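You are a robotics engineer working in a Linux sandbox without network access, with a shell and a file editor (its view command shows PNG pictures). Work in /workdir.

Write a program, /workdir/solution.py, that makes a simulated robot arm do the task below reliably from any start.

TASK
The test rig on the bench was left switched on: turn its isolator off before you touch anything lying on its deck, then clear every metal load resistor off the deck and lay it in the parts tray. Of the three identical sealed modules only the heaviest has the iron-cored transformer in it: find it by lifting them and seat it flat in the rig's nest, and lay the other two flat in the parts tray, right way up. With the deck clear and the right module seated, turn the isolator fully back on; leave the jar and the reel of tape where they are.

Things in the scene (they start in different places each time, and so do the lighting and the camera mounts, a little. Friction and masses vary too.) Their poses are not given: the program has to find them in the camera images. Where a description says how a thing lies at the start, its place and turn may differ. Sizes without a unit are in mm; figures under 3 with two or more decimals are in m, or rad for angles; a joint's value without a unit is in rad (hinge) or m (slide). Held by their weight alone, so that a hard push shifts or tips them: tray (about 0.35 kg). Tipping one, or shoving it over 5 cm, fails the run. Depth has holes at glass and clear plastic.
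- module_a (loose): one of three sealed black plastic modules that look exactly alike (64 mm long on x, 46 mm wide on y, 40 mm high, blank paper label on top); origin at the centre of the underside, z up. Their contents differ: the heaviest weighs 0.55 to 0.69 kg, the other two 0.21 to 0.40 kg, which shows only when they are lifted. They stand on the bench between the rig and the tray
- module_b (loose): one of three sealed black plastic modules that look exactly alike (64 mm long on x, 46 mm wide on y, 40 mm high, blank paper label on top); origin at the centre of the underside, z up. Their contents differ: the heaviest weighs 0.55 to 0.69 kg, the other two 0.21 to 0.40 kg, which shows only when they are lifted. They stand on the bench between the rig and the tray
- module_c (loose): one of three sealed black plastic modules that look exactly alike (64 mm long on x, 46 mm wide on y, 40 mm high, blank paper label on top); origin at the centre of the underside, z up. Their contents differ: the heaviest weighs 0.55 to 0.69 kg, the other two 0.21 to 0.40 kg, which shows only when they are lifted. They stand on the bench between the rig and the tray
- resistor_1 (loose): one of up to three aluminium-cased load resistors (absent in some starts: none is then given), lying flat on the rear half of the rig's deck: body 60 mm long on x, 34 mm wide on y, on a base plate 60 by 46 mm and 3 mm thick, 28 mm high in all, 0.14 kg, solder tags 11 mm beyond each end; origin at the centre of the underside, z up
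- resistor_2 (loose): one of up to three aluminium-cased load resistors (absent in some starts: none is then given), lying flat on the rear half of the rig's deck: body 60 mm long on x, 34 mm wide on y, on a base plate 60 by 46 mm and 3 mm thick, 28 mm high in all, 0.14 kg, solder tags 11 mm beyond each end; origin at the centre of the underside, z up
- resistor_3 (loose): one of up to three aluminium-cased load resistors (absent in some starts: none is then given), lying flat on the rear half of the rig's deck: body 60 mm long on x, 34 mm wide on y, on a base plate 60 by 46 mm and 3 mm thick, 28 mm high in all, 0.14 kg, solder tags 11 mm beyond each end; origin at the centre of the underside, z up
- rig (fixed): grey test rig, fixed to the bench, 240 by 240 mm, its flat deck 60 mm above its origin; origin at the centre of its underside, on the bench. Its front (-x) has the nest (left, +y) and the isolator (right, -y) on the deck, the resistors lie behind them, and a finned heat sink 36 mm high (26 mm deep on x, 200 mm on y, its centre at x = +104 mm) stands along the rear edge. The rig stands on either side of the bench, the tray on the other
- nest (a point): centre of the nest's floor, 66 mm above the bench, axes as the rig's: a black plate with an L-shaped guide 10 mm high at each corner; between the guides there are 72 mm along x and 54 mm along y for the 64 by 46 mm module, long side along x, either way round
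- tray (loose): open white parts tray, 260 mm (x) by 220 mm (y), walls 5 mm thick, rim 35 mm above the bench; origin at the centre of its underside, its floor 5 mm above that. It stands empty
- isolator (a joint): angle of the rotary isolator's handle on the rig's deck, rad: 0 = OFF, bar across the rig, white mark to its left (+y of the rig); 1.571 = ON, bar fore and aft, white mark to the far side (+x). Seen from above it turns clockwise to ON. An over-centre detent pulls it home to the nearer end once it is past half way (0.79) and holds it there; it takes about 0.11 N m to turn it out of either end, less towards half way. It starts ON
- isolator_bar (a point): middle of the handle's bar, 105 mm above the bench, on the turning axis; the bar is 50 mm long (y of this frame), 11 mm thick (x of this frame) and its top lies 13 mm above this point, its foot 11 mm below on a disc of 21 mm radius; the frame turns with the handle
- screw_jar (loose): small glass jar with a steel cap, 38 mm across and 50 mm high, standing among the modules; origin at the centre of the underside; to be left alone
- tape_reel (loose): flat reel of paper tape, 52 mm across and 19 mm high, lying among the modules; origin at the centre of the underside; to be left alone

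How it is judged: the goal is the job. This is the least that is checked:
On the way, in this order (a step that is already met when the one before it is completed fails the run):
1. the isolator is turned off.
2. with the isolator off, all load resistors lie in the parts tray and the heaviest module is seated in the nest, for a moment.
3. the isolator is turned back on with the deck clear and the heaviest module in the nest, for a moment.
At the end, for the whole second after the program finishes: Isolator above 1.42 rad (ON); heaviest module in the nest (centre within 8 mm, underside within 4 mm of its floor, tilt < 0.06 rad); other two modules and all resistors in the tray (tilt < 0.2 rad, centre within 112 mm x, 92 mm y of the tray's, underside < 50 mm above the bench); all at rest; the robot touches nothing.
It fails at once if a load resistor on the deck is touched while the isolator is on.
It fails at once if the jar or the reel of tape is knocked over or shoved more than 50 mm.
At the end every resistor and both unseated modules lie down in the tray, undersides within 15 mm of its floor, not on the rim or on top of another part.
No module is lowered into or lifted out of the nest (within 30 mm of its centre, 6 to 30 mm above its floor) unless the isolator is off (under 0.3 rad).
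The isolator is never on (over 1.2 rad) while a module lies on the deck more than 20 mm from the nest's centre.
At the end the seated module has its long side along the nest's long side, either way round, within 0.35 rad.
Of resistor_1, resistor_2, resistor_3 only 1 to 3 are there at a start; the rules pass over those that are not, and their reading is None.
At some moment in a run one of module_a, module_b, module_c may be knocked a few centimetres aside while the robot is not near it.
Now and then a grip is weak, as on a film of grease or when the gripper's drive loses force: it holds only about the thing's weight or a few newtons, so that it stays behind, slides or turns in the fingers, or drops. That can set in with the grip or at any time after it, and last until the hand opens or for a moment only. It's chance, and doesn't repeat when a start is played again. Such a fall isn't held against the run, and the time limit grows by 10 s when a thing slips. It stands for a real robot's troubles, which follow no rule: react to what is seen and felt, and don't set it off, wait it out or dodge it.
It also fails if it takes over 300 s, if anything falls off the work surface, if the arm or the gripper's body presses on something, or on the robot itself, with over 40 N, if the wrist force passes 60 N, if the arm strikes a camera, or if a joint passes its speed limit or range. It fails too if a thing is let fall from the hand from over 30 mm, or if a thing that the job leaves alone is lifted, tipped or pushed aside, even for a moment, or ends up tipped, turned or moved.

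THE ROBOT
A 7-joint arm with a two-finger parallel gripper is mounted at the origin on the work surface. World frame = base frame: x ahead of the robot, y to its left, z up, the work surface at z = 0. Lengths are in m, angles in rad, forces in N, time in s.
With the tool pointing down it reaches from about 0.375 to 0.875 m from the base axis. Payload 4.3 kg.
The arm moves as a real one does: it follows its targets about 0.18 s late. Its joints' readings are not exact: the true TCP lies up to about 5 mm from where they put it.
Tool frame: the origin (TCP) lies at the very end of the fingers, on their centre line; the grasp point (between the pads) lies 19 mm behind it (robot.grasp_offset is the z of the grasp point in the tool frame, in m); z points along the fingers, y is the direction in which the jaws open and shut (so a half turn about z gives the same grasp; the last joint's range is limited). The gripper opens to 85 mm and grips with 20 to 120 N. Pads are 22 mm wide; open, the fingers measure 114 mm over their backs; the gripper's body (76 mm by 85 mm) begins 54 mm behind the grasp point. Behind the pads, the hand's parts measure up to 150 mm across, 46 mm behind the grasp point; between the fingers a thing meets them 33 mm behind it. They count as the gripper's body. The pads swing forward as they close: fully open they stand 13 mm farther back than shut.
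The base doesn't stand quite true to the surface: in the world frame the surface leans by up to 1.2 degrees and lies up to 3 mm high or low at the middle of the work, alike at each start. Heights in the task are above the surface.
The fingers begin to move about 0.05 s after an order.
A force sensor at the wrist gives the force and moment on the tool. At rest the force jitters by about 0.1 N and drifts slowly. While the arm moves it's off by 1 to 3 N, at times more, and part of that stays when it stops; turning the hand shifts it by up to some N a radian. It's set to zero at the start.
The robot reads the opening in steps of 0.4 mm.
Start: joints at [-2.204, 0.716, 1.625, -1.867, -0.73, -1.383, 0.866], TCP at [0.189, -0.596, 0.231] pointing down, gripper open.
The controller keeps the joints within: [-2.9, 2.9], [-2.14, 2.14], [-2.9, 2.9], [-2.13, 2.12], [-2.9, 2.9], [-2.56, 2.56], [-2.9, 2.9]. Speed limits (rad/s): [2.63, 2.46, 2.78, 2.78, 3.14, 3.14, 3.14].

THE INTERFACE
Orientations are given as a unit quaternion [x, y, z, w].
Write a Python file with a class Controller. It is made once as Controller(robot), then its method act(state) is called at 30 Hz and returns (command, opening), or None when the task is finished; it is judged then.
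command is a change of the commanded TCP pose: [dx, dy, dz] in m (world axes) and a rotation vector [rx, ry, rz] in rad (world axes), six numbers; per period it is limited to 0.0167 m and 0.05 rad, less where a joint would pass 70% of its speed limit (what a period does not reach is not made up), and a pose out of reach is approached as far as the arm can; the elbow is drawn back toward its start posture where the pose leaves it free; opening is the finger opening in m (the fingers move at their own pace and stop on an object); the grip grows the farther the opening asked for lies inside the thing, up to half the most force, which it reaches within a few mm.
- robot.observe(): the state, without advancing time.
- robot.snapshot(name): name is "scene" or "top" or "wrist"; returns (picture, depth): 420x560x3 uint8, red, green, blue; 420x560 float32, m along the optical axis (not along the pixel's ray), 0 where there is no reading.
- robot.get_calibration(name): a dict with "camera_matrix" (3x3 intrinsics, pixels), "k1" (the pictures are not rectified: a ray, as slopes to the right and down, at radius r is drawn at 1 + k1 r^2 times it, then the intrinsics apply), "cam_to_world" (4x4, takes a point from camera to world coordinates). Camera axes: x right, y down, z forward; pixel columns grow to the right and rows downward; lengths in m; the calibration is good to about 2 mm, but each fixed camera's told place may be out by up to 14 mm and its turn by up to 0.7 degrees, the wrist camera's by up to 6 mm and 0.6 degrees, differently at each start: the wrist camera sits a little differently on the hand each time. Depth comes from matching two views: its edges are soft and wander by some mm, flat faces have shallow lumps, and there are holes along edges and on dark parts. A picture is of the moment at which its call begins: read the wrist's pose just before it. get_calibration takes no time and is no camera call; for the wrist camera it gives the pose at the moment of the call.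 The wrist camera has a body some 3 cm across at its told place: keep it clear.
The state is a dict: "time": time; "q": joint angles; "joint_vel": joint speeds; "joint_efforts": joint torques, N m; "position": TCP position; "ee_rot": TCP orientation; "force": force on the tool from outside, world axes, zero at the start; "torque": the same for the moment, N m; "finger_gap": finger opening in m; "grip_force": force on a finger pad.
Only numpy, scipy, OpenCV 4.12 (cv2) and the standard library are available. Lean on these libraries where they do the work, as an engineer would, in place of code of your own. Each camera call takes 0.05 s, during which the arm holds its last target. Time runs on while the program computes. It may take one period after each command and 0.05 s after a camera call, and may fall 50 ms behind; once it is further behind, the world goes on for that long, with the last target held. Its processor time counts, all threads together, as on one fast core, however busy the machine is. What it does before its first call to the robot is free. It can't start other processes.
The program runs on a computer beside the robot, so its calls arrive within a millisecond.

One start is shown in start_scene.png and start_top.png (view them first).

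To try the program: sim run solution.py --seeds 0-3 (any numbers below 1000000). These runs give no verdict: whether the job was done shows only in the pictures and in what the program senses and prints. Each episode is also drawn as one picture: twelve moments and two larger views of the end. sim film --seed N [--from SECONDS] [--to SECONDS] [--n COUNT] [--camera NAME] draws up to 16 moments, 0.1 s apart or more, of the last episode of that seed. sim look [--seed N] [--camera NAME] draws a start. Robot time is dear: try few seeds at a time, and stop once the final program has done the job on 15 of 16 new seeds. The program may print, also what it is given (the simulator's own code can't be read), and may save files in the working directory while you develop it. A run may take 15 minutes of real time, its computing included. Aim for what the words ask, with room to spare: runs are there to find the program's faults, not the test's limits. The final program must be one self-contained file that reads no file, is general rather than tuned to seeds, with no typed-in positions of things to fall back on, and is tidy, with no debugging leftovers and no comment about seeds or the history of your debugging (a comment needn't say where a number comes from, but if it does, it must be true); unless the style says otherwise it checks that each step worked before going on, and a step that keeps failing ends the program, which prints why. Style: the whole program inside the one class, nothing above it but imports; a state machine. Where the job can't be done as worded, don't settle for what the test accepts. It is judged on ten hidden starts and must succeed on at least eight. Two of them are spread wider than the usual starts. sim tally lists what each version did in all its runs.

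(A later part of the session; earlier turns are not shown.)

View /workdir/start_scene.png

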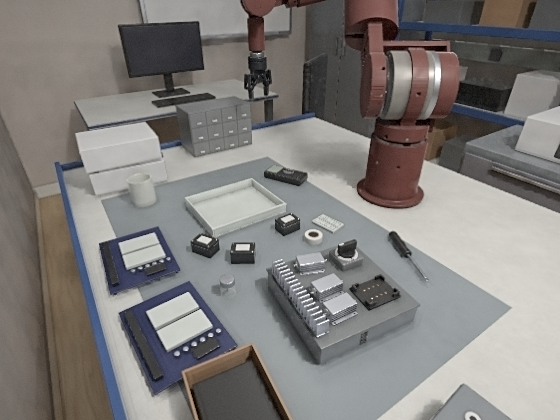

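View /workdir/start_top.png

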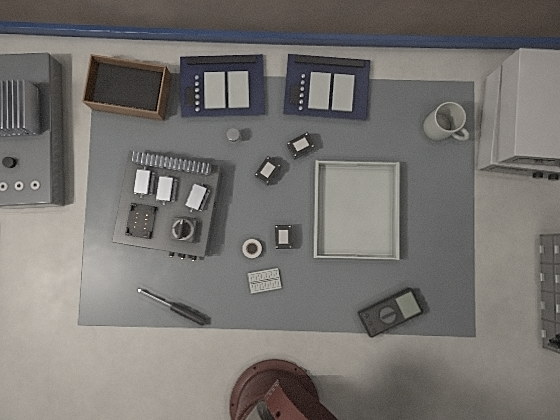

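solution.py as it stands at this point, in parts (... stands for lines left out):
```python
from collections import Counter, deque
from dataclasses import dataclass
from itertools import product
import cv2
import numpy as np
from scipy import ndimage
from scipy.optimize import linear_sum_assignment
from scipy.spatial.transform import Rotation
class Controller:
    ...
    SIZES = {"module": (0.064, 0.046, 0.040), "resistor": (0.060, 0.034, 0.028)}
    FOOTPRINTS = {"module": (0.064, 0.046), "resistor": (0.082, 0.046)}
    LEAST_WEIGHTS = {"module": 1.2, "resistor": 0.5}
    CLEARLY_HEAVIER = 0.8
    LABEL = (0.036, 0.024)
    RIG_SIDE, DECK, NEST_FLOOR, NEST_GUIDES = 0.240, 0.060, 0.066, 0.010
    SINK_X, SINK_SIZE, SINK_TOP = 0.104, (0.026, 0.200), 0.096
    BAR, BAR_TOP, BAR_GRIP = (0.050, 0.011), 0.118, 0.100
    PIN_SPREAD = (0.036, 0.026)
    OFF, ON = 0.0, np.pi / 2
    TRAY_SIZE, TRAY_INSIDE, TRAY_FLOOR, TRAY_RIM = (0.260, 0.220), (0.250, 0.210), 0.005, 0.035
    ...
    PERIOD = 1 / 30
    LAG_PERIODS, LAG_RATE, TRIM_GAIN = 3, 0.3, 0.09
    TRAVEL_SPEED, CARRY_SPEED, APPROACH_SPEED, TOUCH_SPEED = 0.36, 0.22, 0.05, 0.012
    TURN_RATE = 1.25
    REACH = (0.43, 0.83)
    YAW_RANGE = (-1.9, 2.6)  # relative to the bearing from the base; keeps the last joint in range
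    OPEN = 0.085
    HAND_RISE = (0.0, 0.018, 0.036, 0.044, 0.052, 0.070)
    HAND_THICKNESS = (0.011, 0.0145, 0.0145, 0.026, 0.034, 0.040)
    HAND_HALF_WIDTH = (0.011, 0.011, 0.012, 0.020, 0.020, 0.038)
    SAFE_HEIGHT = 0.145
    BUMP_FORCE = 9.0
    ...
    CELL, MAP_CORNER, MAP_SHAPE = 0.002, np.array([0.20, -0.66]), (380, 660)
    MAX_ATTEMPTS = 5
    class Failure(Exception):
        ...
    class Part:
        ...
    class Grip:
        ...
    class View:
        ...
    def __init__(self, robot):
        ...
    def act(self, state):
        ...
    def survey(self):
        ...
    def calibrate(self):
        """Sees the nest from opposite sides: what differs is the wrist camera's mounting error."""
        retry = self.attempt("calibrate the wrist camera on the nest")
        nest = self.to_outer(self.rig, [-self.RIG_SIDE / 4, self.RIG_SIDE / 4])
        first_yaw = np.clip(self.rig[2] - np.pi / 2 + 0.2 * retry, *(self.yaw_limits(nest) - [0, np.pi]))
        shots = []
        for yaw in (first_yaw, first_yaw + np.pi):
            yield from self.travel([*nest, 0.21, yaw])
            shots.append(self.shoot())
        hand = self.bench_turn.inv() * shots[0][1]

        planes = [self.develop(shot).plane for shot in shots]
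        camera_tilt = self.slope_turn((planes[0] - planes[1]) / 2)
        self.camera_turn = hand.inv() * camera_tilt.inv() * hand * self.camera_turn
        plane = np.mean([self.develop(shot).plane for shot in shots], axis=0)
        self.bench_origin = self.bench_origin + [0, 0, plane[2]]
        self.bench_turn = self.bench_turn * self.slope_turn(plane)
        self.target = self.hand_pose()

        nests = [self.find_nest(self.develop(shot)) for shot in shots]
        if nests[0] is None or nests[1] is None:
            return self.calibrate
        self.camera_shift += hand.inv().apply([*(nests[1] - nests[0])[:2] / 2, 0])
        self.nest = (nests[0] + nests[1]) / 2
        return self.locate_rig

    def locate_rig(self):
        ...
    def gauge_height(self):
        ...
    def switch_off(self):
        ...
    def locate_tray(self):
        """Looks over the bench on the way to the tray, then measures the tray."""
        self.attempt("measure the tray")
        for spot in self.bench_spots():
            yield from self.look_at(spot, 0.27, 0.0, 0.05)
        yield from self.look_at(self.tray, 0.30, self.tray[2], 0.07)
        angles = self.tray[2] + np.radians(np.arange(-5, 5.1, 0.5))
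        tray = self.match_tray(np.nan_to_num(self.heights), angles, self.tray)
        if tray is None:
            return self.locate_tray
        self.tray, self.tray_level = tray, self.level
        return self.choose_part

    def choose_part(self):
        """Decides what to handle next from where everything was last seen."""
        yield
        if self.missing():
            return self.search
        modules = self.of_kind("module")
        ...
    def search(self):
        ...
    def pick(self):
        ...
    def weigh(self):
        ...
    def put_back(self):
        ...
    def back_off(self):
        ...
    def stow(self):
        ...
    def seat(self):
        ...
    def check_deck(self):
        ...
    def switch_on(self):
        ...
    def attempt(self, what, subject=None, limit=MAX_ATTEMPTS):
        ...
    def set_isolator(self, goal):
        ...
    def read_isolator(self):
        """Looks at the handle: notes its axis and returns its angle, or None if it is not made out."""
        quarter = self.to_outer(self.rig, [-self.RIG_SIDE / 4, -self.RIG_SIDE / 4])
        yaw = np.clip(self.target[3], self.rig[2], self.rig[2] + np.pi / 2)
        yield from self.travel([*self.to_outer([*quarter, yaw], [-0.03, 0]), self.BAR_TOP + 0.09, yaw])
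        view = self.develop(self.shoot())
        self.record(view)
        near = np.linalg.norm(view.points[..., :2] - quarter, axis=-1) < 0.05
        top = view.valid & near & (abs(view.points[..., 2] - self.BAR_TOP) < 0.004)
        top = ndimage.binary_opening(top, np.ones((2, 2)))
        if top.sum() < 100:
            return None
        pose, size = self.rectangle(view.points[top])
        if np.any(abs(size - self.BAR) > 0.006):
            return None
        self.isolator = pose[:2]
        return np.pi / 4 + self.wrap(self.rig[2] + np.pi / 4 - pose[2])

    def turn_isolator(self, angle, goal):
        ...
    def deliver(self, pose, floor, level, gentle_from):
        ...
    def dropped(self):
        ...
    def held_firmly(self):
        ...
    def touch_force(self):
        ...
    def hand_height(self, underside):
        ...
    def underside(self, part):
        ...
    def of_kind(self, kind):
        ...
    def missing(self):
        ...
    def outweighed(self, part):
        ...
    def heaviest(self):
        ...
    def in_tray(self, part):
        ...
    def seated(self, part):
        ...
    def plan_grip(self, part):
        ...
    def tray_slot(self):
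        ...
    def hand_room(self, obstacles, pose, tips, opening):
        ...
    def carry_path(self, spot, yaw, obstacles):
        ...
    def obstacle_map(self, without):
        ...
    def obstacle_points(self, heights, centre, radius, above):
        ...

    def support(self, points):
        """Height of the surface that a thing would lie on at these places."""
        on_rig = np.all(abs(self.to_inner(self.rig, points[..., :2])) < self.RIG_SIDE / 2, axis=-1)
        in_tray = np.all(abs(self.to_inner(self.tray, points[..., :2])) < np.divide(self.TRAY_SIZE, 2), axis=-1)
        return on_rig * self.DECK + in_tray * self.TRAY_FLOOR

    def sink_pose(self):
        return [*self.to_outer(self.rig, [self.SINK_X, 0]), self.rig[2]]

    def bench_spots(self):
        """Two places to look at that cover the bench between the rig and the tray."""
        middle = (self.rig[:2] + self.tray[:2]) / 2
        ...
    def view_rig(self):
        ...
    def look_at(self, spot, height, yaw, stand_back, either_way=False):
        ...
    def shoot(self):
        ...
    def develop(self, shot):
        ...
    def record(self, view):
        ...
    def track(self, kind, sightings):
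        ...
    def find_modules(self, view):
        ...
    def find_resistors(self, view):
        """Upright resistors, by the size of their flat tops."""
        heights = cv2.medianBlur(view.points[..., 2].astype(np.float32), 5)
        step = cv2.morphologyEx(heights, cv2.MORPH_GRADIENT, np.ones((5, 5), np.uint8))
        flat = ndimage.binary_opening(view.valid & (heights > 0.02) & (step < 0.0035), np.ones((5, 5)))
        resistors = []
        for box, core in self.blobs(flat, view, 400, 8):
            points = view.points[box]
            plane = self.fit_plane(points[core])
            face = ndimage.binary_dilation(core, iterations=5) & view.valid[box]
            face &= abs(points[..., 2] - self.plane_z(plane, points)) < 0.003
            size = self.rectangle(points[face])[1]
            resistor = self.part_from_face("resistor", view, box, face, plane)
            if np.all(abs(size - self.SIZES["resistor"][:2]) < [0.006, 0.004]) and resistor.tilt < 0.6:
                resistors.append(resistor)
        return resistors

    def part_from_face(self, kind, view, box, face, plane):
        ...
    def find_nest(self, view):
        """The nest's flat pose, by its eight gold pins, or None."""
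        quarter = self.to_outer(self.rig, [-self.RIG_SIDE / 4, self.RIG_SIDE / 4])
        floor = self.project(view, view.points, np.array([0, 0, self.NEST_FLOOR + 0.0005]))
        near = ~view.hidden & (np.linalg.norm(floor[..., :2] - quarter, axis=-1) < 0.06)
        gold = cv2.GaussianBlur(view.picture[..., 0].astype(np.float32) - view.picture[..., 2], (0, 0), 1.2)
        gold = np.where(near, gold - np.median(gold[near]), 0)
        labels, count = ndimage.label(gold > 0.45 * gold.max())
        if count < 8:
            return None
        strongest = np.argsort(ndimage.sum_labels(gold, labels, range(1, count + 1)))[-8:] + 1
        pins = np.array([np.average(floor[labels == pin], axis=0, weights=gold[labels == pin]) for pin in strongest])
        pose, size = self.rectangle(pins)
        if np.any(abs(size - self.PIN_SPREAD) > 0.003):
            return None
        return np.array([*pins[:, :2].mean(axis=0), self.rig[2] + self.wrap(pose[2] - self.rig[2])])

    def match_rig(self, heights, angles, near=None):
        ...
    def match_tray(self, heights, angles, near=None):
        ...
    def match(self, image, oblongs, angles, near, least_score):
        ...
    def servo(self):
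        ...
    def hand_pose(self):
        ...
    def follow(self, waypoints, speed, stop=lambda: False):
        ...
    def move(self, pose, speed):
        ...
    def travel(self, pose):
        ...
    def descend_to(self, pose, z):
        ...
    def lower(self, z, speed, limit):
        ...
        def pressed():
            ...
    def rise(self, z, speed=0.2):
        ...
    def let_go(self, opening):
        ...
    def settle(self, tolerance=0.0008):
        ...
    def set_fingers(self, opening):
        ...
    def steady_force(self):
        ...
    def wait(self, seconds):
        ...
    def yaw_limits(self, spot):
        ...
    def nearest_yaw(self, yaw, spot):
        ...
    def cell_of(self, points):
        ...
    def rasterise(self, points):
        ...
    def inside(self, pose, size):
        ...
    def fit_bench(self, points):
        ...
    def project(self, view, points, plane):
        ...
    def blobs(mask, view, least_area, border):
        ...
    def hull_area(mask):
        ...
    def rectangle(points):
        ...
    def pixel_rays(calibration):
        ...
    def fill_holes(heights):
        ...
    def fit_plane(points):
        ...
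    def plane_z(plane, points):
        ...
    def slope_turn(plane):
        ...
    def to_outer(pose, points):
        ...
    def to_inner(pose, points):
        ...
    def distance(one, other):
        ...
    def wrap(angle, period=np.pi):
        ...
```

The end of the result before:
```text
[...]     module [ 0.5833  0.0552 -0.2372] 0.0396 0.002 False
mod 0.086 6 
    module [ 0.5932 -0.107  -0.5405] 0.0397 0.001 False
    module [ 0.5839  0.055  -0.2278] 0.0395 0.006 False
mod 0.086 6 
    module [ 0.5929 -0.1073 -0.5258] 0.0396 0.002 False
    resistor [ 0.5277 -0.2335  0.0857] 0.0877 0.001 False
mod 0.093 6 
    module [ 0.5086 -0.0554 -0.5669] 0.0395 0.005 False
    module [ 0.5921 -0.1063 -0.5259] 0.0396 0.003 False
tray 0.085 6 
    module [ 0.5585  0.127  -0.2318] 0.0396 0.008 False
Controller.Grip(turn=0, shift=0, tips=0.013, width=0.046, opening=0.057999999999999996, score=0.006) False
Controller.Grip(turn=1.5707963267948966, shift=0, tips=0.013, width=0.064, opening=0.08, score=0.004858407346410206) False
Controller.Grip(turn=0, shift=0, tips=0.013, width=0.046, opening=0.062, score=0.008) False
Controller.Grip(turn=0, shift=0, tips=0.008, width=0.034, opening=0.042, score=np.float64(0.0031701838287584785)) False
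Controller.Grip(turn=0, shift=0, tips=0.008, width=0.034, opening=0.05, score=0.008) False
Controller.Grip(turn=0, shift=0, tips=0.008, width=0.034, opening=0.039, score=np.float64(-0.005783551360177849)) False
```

```bash
cd /workdir; python3 - <<'E'
s=open('solution.py').read()
s=s.replace("""        nest = self.to_outer(self.rig, [-self.RIG_SIDE / 4, self.RIG_SIDE / 4])
""","""        nest = self.front_quarter(1)
""")
s=s.replace("self.to_outer(self.rig, [-self.RIG_SIDE / 4, -self.RIG_SIDE / 4])","self.front_quarter(-1)").replace("self.to_outer(self.rig, [-self.RIG_SIDE / 4, self.RIG_SIDE / 4])","self.front_quarter(1)")
s=s.replace("""    def sink_pose(self):""","""    def front_quarter(self, side):
        \"\"\"The middle of the deck's front left (1: the nest) or front right (-1: the isolator) quarter.\"\"\"
        return self.to_outer(self.rig, np.array([-1, side]) * self.RIG_SIDE / 4)

    def sink_pose(self):""")
s=s.replace("""            if np.all(abs(size - self.SIZES["resistor"][:2]) < [0.006, 0.004]) and resistor.tilt < 0.6:
""","""            fits = np.all(abs(size - self.SIZES["resistor"][:2]) < [0.006, 0.004]) and resistor.tilt < 0.6
            housing = resistor.top < self.BAR_GRIP and self.distance(resistor.pose, self.front_quarter(-1)) < 0.05
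            if fits and not housing:
""")
open('solution.py','w').write(s)
E
cat > tail.txt <<'E'


import pickle, os, time
np.set_printoptions(suppress=True, precision=4, linewidth=160)
_C = Controller
class Controller(_C):
    def __init__(s, r):
        s.trace=[]; s.shots=[]; s.name=None; s.peak=0; s.text=[]
        super().__init__(r)
    def say(s,*a):
        t=' '.join(map(str,('%.1f'%s.state['time'],)+a)); s.text.append(t)
        if VERBOSE: print(t)
    def shoot(s):
        x=super().shoot(); s.shots.append((s.state['time'],s.name,x)); return x
    def settle(s,*a):
        t=s.state['time']; yield from super().settle(*a)
        if s.state['time']-t>1.3: s.say('   slow settle %.1f'%(s.state['time']-t), s.target, (s.hand_pose()-s.target)*1e3, s.state['q'].round(2))
    def lower(s,z,v,l):
        r=yield from super().lower(z,v,l)
        if r: s.say('   touch %.1f mm above goal'%((s.target[2]-z)*1e3))
        return r
    def held_firmly(s):
        r=super().held_firmly()
        if not r: s.say('   NOT FIRM',s.state['grip_force'],s.state['finger_gap'])
        return r
    def read_isolator(s):
        r=yield from super().read_isolator(); s.say('   iso',r,s.isolator); return r
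    def act(s, st):
        try: out=super().act(st)
        except Exception:
            import traceback; traceback.print_exc(); print(traceback.format_exc()); out=None
        n=s.steps.__name__
        s.peak=max(s.peak,np.linalg.norm(st['force']))
        s.trace.append(dict(st,name=n,target=s.target.copy(),pose=s.hand_pose(),opening=s.opening))
        if n!=s.name and n!='choose_part':
            p=s.part
            s.say(n,'(pk %.0f)'%s.peak, *(( s.parts.index(p),p.kind,p.pose,'%.4f %.2f'%(p.top,p.tilt),p.weight and round(p.weight,2), '[%.1f %.3f %.3f %.3f sc %.4f]'%(s.grip.turn,s.grip.shift,s.grip.tips,s.grip.opening,s.grip.score) if n=='weigh' else '') if p and n in('weigh','stow','seat','put_back') else ())); s.name=n; s.peak=0
        if out is None:
            key='%03d_%03d'%(s.rig[0]*1e3,s.rig[1]*1e3)
            print('key',key,'cam',s.camera_shift*1e3,s.camera_turn.as_rotvec(),'bench',s.bench_turn.as_rotvec(),'rig',s.rig,'tray',s.tray)
            if s.tray is not None:
              for p in s.parts:
                ref=s.nest if s.distance(p.pose,s.nest)<.05 else s.tray
                print('  ',p.kind,'nest' if ref is s.nest else 'tray',(s.to_inner(ref,p.pose[:2])*1e3).round(1),'yaw %.2f under %.1f tilt %.3f'%(s.wrap(p.pose[2]-ref[2]),s.underside(p)*1e3,p.tilt),p.weight and round(p.weight,2),'LOST'*int(p.lost))
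            for t in s.text:
                if not VERBOSE and any(w in t for w in ('FIRM','slow','search','back_off','None [0','INJ')) and 'weigh' not in t: print(t)
            open('/workdir/data/log_%s.txt'%key,'w').write('\n'.join(s.text)+'\n')
            cal=dict(top=s.robot.get_calibration('top'),wrist=s.robot.get_calibration('wrist'))
            keep={k:getattr(s,k) for k in 'bench_turn bench_origin camera_turn camera_shift rig tray nest isolator heights overview'.split()}
            pickle.dump((s.trace,s.shots,cal,keep),open('/workdir/data/run_%s.pkl'%key,'wb'))
        return out
E
cat > mk.sh <<'E'
(cat solution.py; echo "VERBOSE=${1:-0}"; cat tail.txt) > dev.py
E
sh mk.sh 1; time sim run dev.py --seeds 3
```

```text
seed 3: stopped at 42.19 s: the force at the wrist passed 60 N (42.19 s, 0.96 s of it while the program computed)
  peaks (forces smoothed over 0.04 s; joint_speed as a share of its limit): {'wrist_N': 73.1, 'joint_speed': 0.57}
  printed:
    0.0 survey (pk 0)
    0.0 calibrate (pk 0)
    6.6 locate_rig (pk 3)
    9.3 gauge_height (pk 2)
    10.5    iso 1.5590152927583345 [ 0.4329 -0.3634]
    13.8    slow settle 2.5 [ 0.4329 -0.3634  0.1322  0.0296] [-0.9209  1.9938 -1.5489  3.8431] [-1.32  0.53  0.98 -2.03 -0.56 -0.9  -0.06]
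    15.3    touch 12.7 mm above goal
    18.4    slow settle 2.5 [ 0.4329 -0.3634  0.1249  0.0414] [ 0.2774 -1.6459  1.3047 -3.1572] [-1.31  0.54  0.97 -2.02 -0.58 -0.89 -0.06]
    23.1 switch_off (pk 56)
    23.9    iso 0.03855409624194028 [ 0.4321 -0.3628]
    23.9 locate_tray (pk 2)
    29.9 pick (pk 3)
    35.6    slow settle 2.5 [ 0.5825  0.0555  0.049  -0.2294] [-2.8682  1.03   -1.3136  3.2457] [-0.5   0.71  0.94 -2.03 -0.79 -0.83  1.14]
    39.3    slow settle 2.5 [ 0.5825  0.0555  0.0072 -0.2294] [-2.2297  0.6626 -1.1213  1.6626] [-0.46  0.79  0.87 -2.04 -0.88 -0.77  1.2 ]
    39.3 weigh (pk 2) 4 module [ 0.5825  0.0555 -0.2294] 0.0396 0.01 None [0.0 0.000 0.013 0.062 sc 0.0080]
    41.2 put_back (pk 4) 4 module [ 0.5825  0.0555 -0.2294] 0.0396 0.01 3.28 
    42.2    touch 2.3 mm above goal
    42.2 back_off (pk 39)
seed 3 drawn, picture: /workdir/pics/film_10_3.png
1 run

real	0m46.468s
user	0m0.033s
sys	0m0.007s
```

```bash
cd /workdir; python3 - <<'E'
s=open('tail.txt').read()
s=s.replace("        if n!=s.name and n!='choose_part':","""        with open('/workdir/data/tr_%d.txt'%s.uid,'a') as f: f.write(' '.join('%.5f'%v for v in np.r_[st['time'],s.target,s.hand_pose(),st['force'],st['finger_gap'],st['grip_force'],st['q'],st['torque'],s.trimming])+'\\n')
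        if n!=s.name and n!='choose_part':""")
s=s.replace("s.text=[]\n","s.text=[]; s.uid=int(time.time()*1000)%100000000; print('uid',s.uid)\n")
open('tail.txt','w').write(s)
E
cat > plot.py <<'E'
import numpy as np,cv2,sys,glob,os
f=sys.argv[1] if sys.argv[1]!='last' else max(glob.glob('data/tr_*'),key=os.path.getmtime)
D=np.loadtxt(f);t0,t1=map(float,sys.argv[2:4]);D=D[(D[:,0]>=t0)&(D[:,0]<=t1)];t=D[:,0]
panels=[('pose-target mm/mrad',(D[:,5:9]-D[:,1:5])*1e3,(-6,6)),('z',D[:,[3,7]]*1e3,None),('F',D[:,9:12],None),('gap,grip',np.c_[D[:,12]*1e3,D[:,13]],None),('q3,q4+3,q1+2',np.c_[D[:,16],D[:,17]+3,D[:,14]+2],None)]
W,H=1700,240;out=[]
for n,Y,lim in panels:
    I=np.full((H,W,3),255,'u1');lo,hi=lim or (Y.min(),Y.max()+1e-6)
    X=(t-t0)/(t1-t0)*W
    for k in range(int(t0)+1,int(t1)+1):
        x=int((k-t0)/(t1-t0)*W);cv2.line(I,(x,0),(x,H),(225,)*3);cv2.putText(I,str(k),(x,H-4),0,.4,(0,0,0))
    y=int(H-(0-lo)/(hi-lo)*H);cv2.line(I,(0,y),(W,y),(180,)*3)
    for y,c in zip(Y.T,[(0,0,255),(0,160,0),(255,0,0),(200,200,200)]):
        cv2.polylines(I,[np.c_[X,H-(np.clip(y,lo,hi)-lo)/(hi-lo)*(H-2)-1].astype('i4')],False,c)
    cv2.putText(I,'%s [%.1f,%.1f]'%(n,lo,hi),(5,15),0,.5,(0,0,0));I[-1]=0;out.append(I)
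cv2.imwrite('a.png',np.vstack(out))
E
sh mk.sh 1; sim run dev.py --seeds 3 | head -3; python3 plot.py last 10 43
```

View /workdir/a.png

```text
seed 3: stopped at 42.08 s: the force at the wrist passed 60 N (42.08 s, 0.95 s of it while the program computed)
  peaks (forces smoothed over 0.04 s; joint_speed as a share of its limit): {'wrist_N': 78.2, 'joint_speed': 0.57}
  printed:
```

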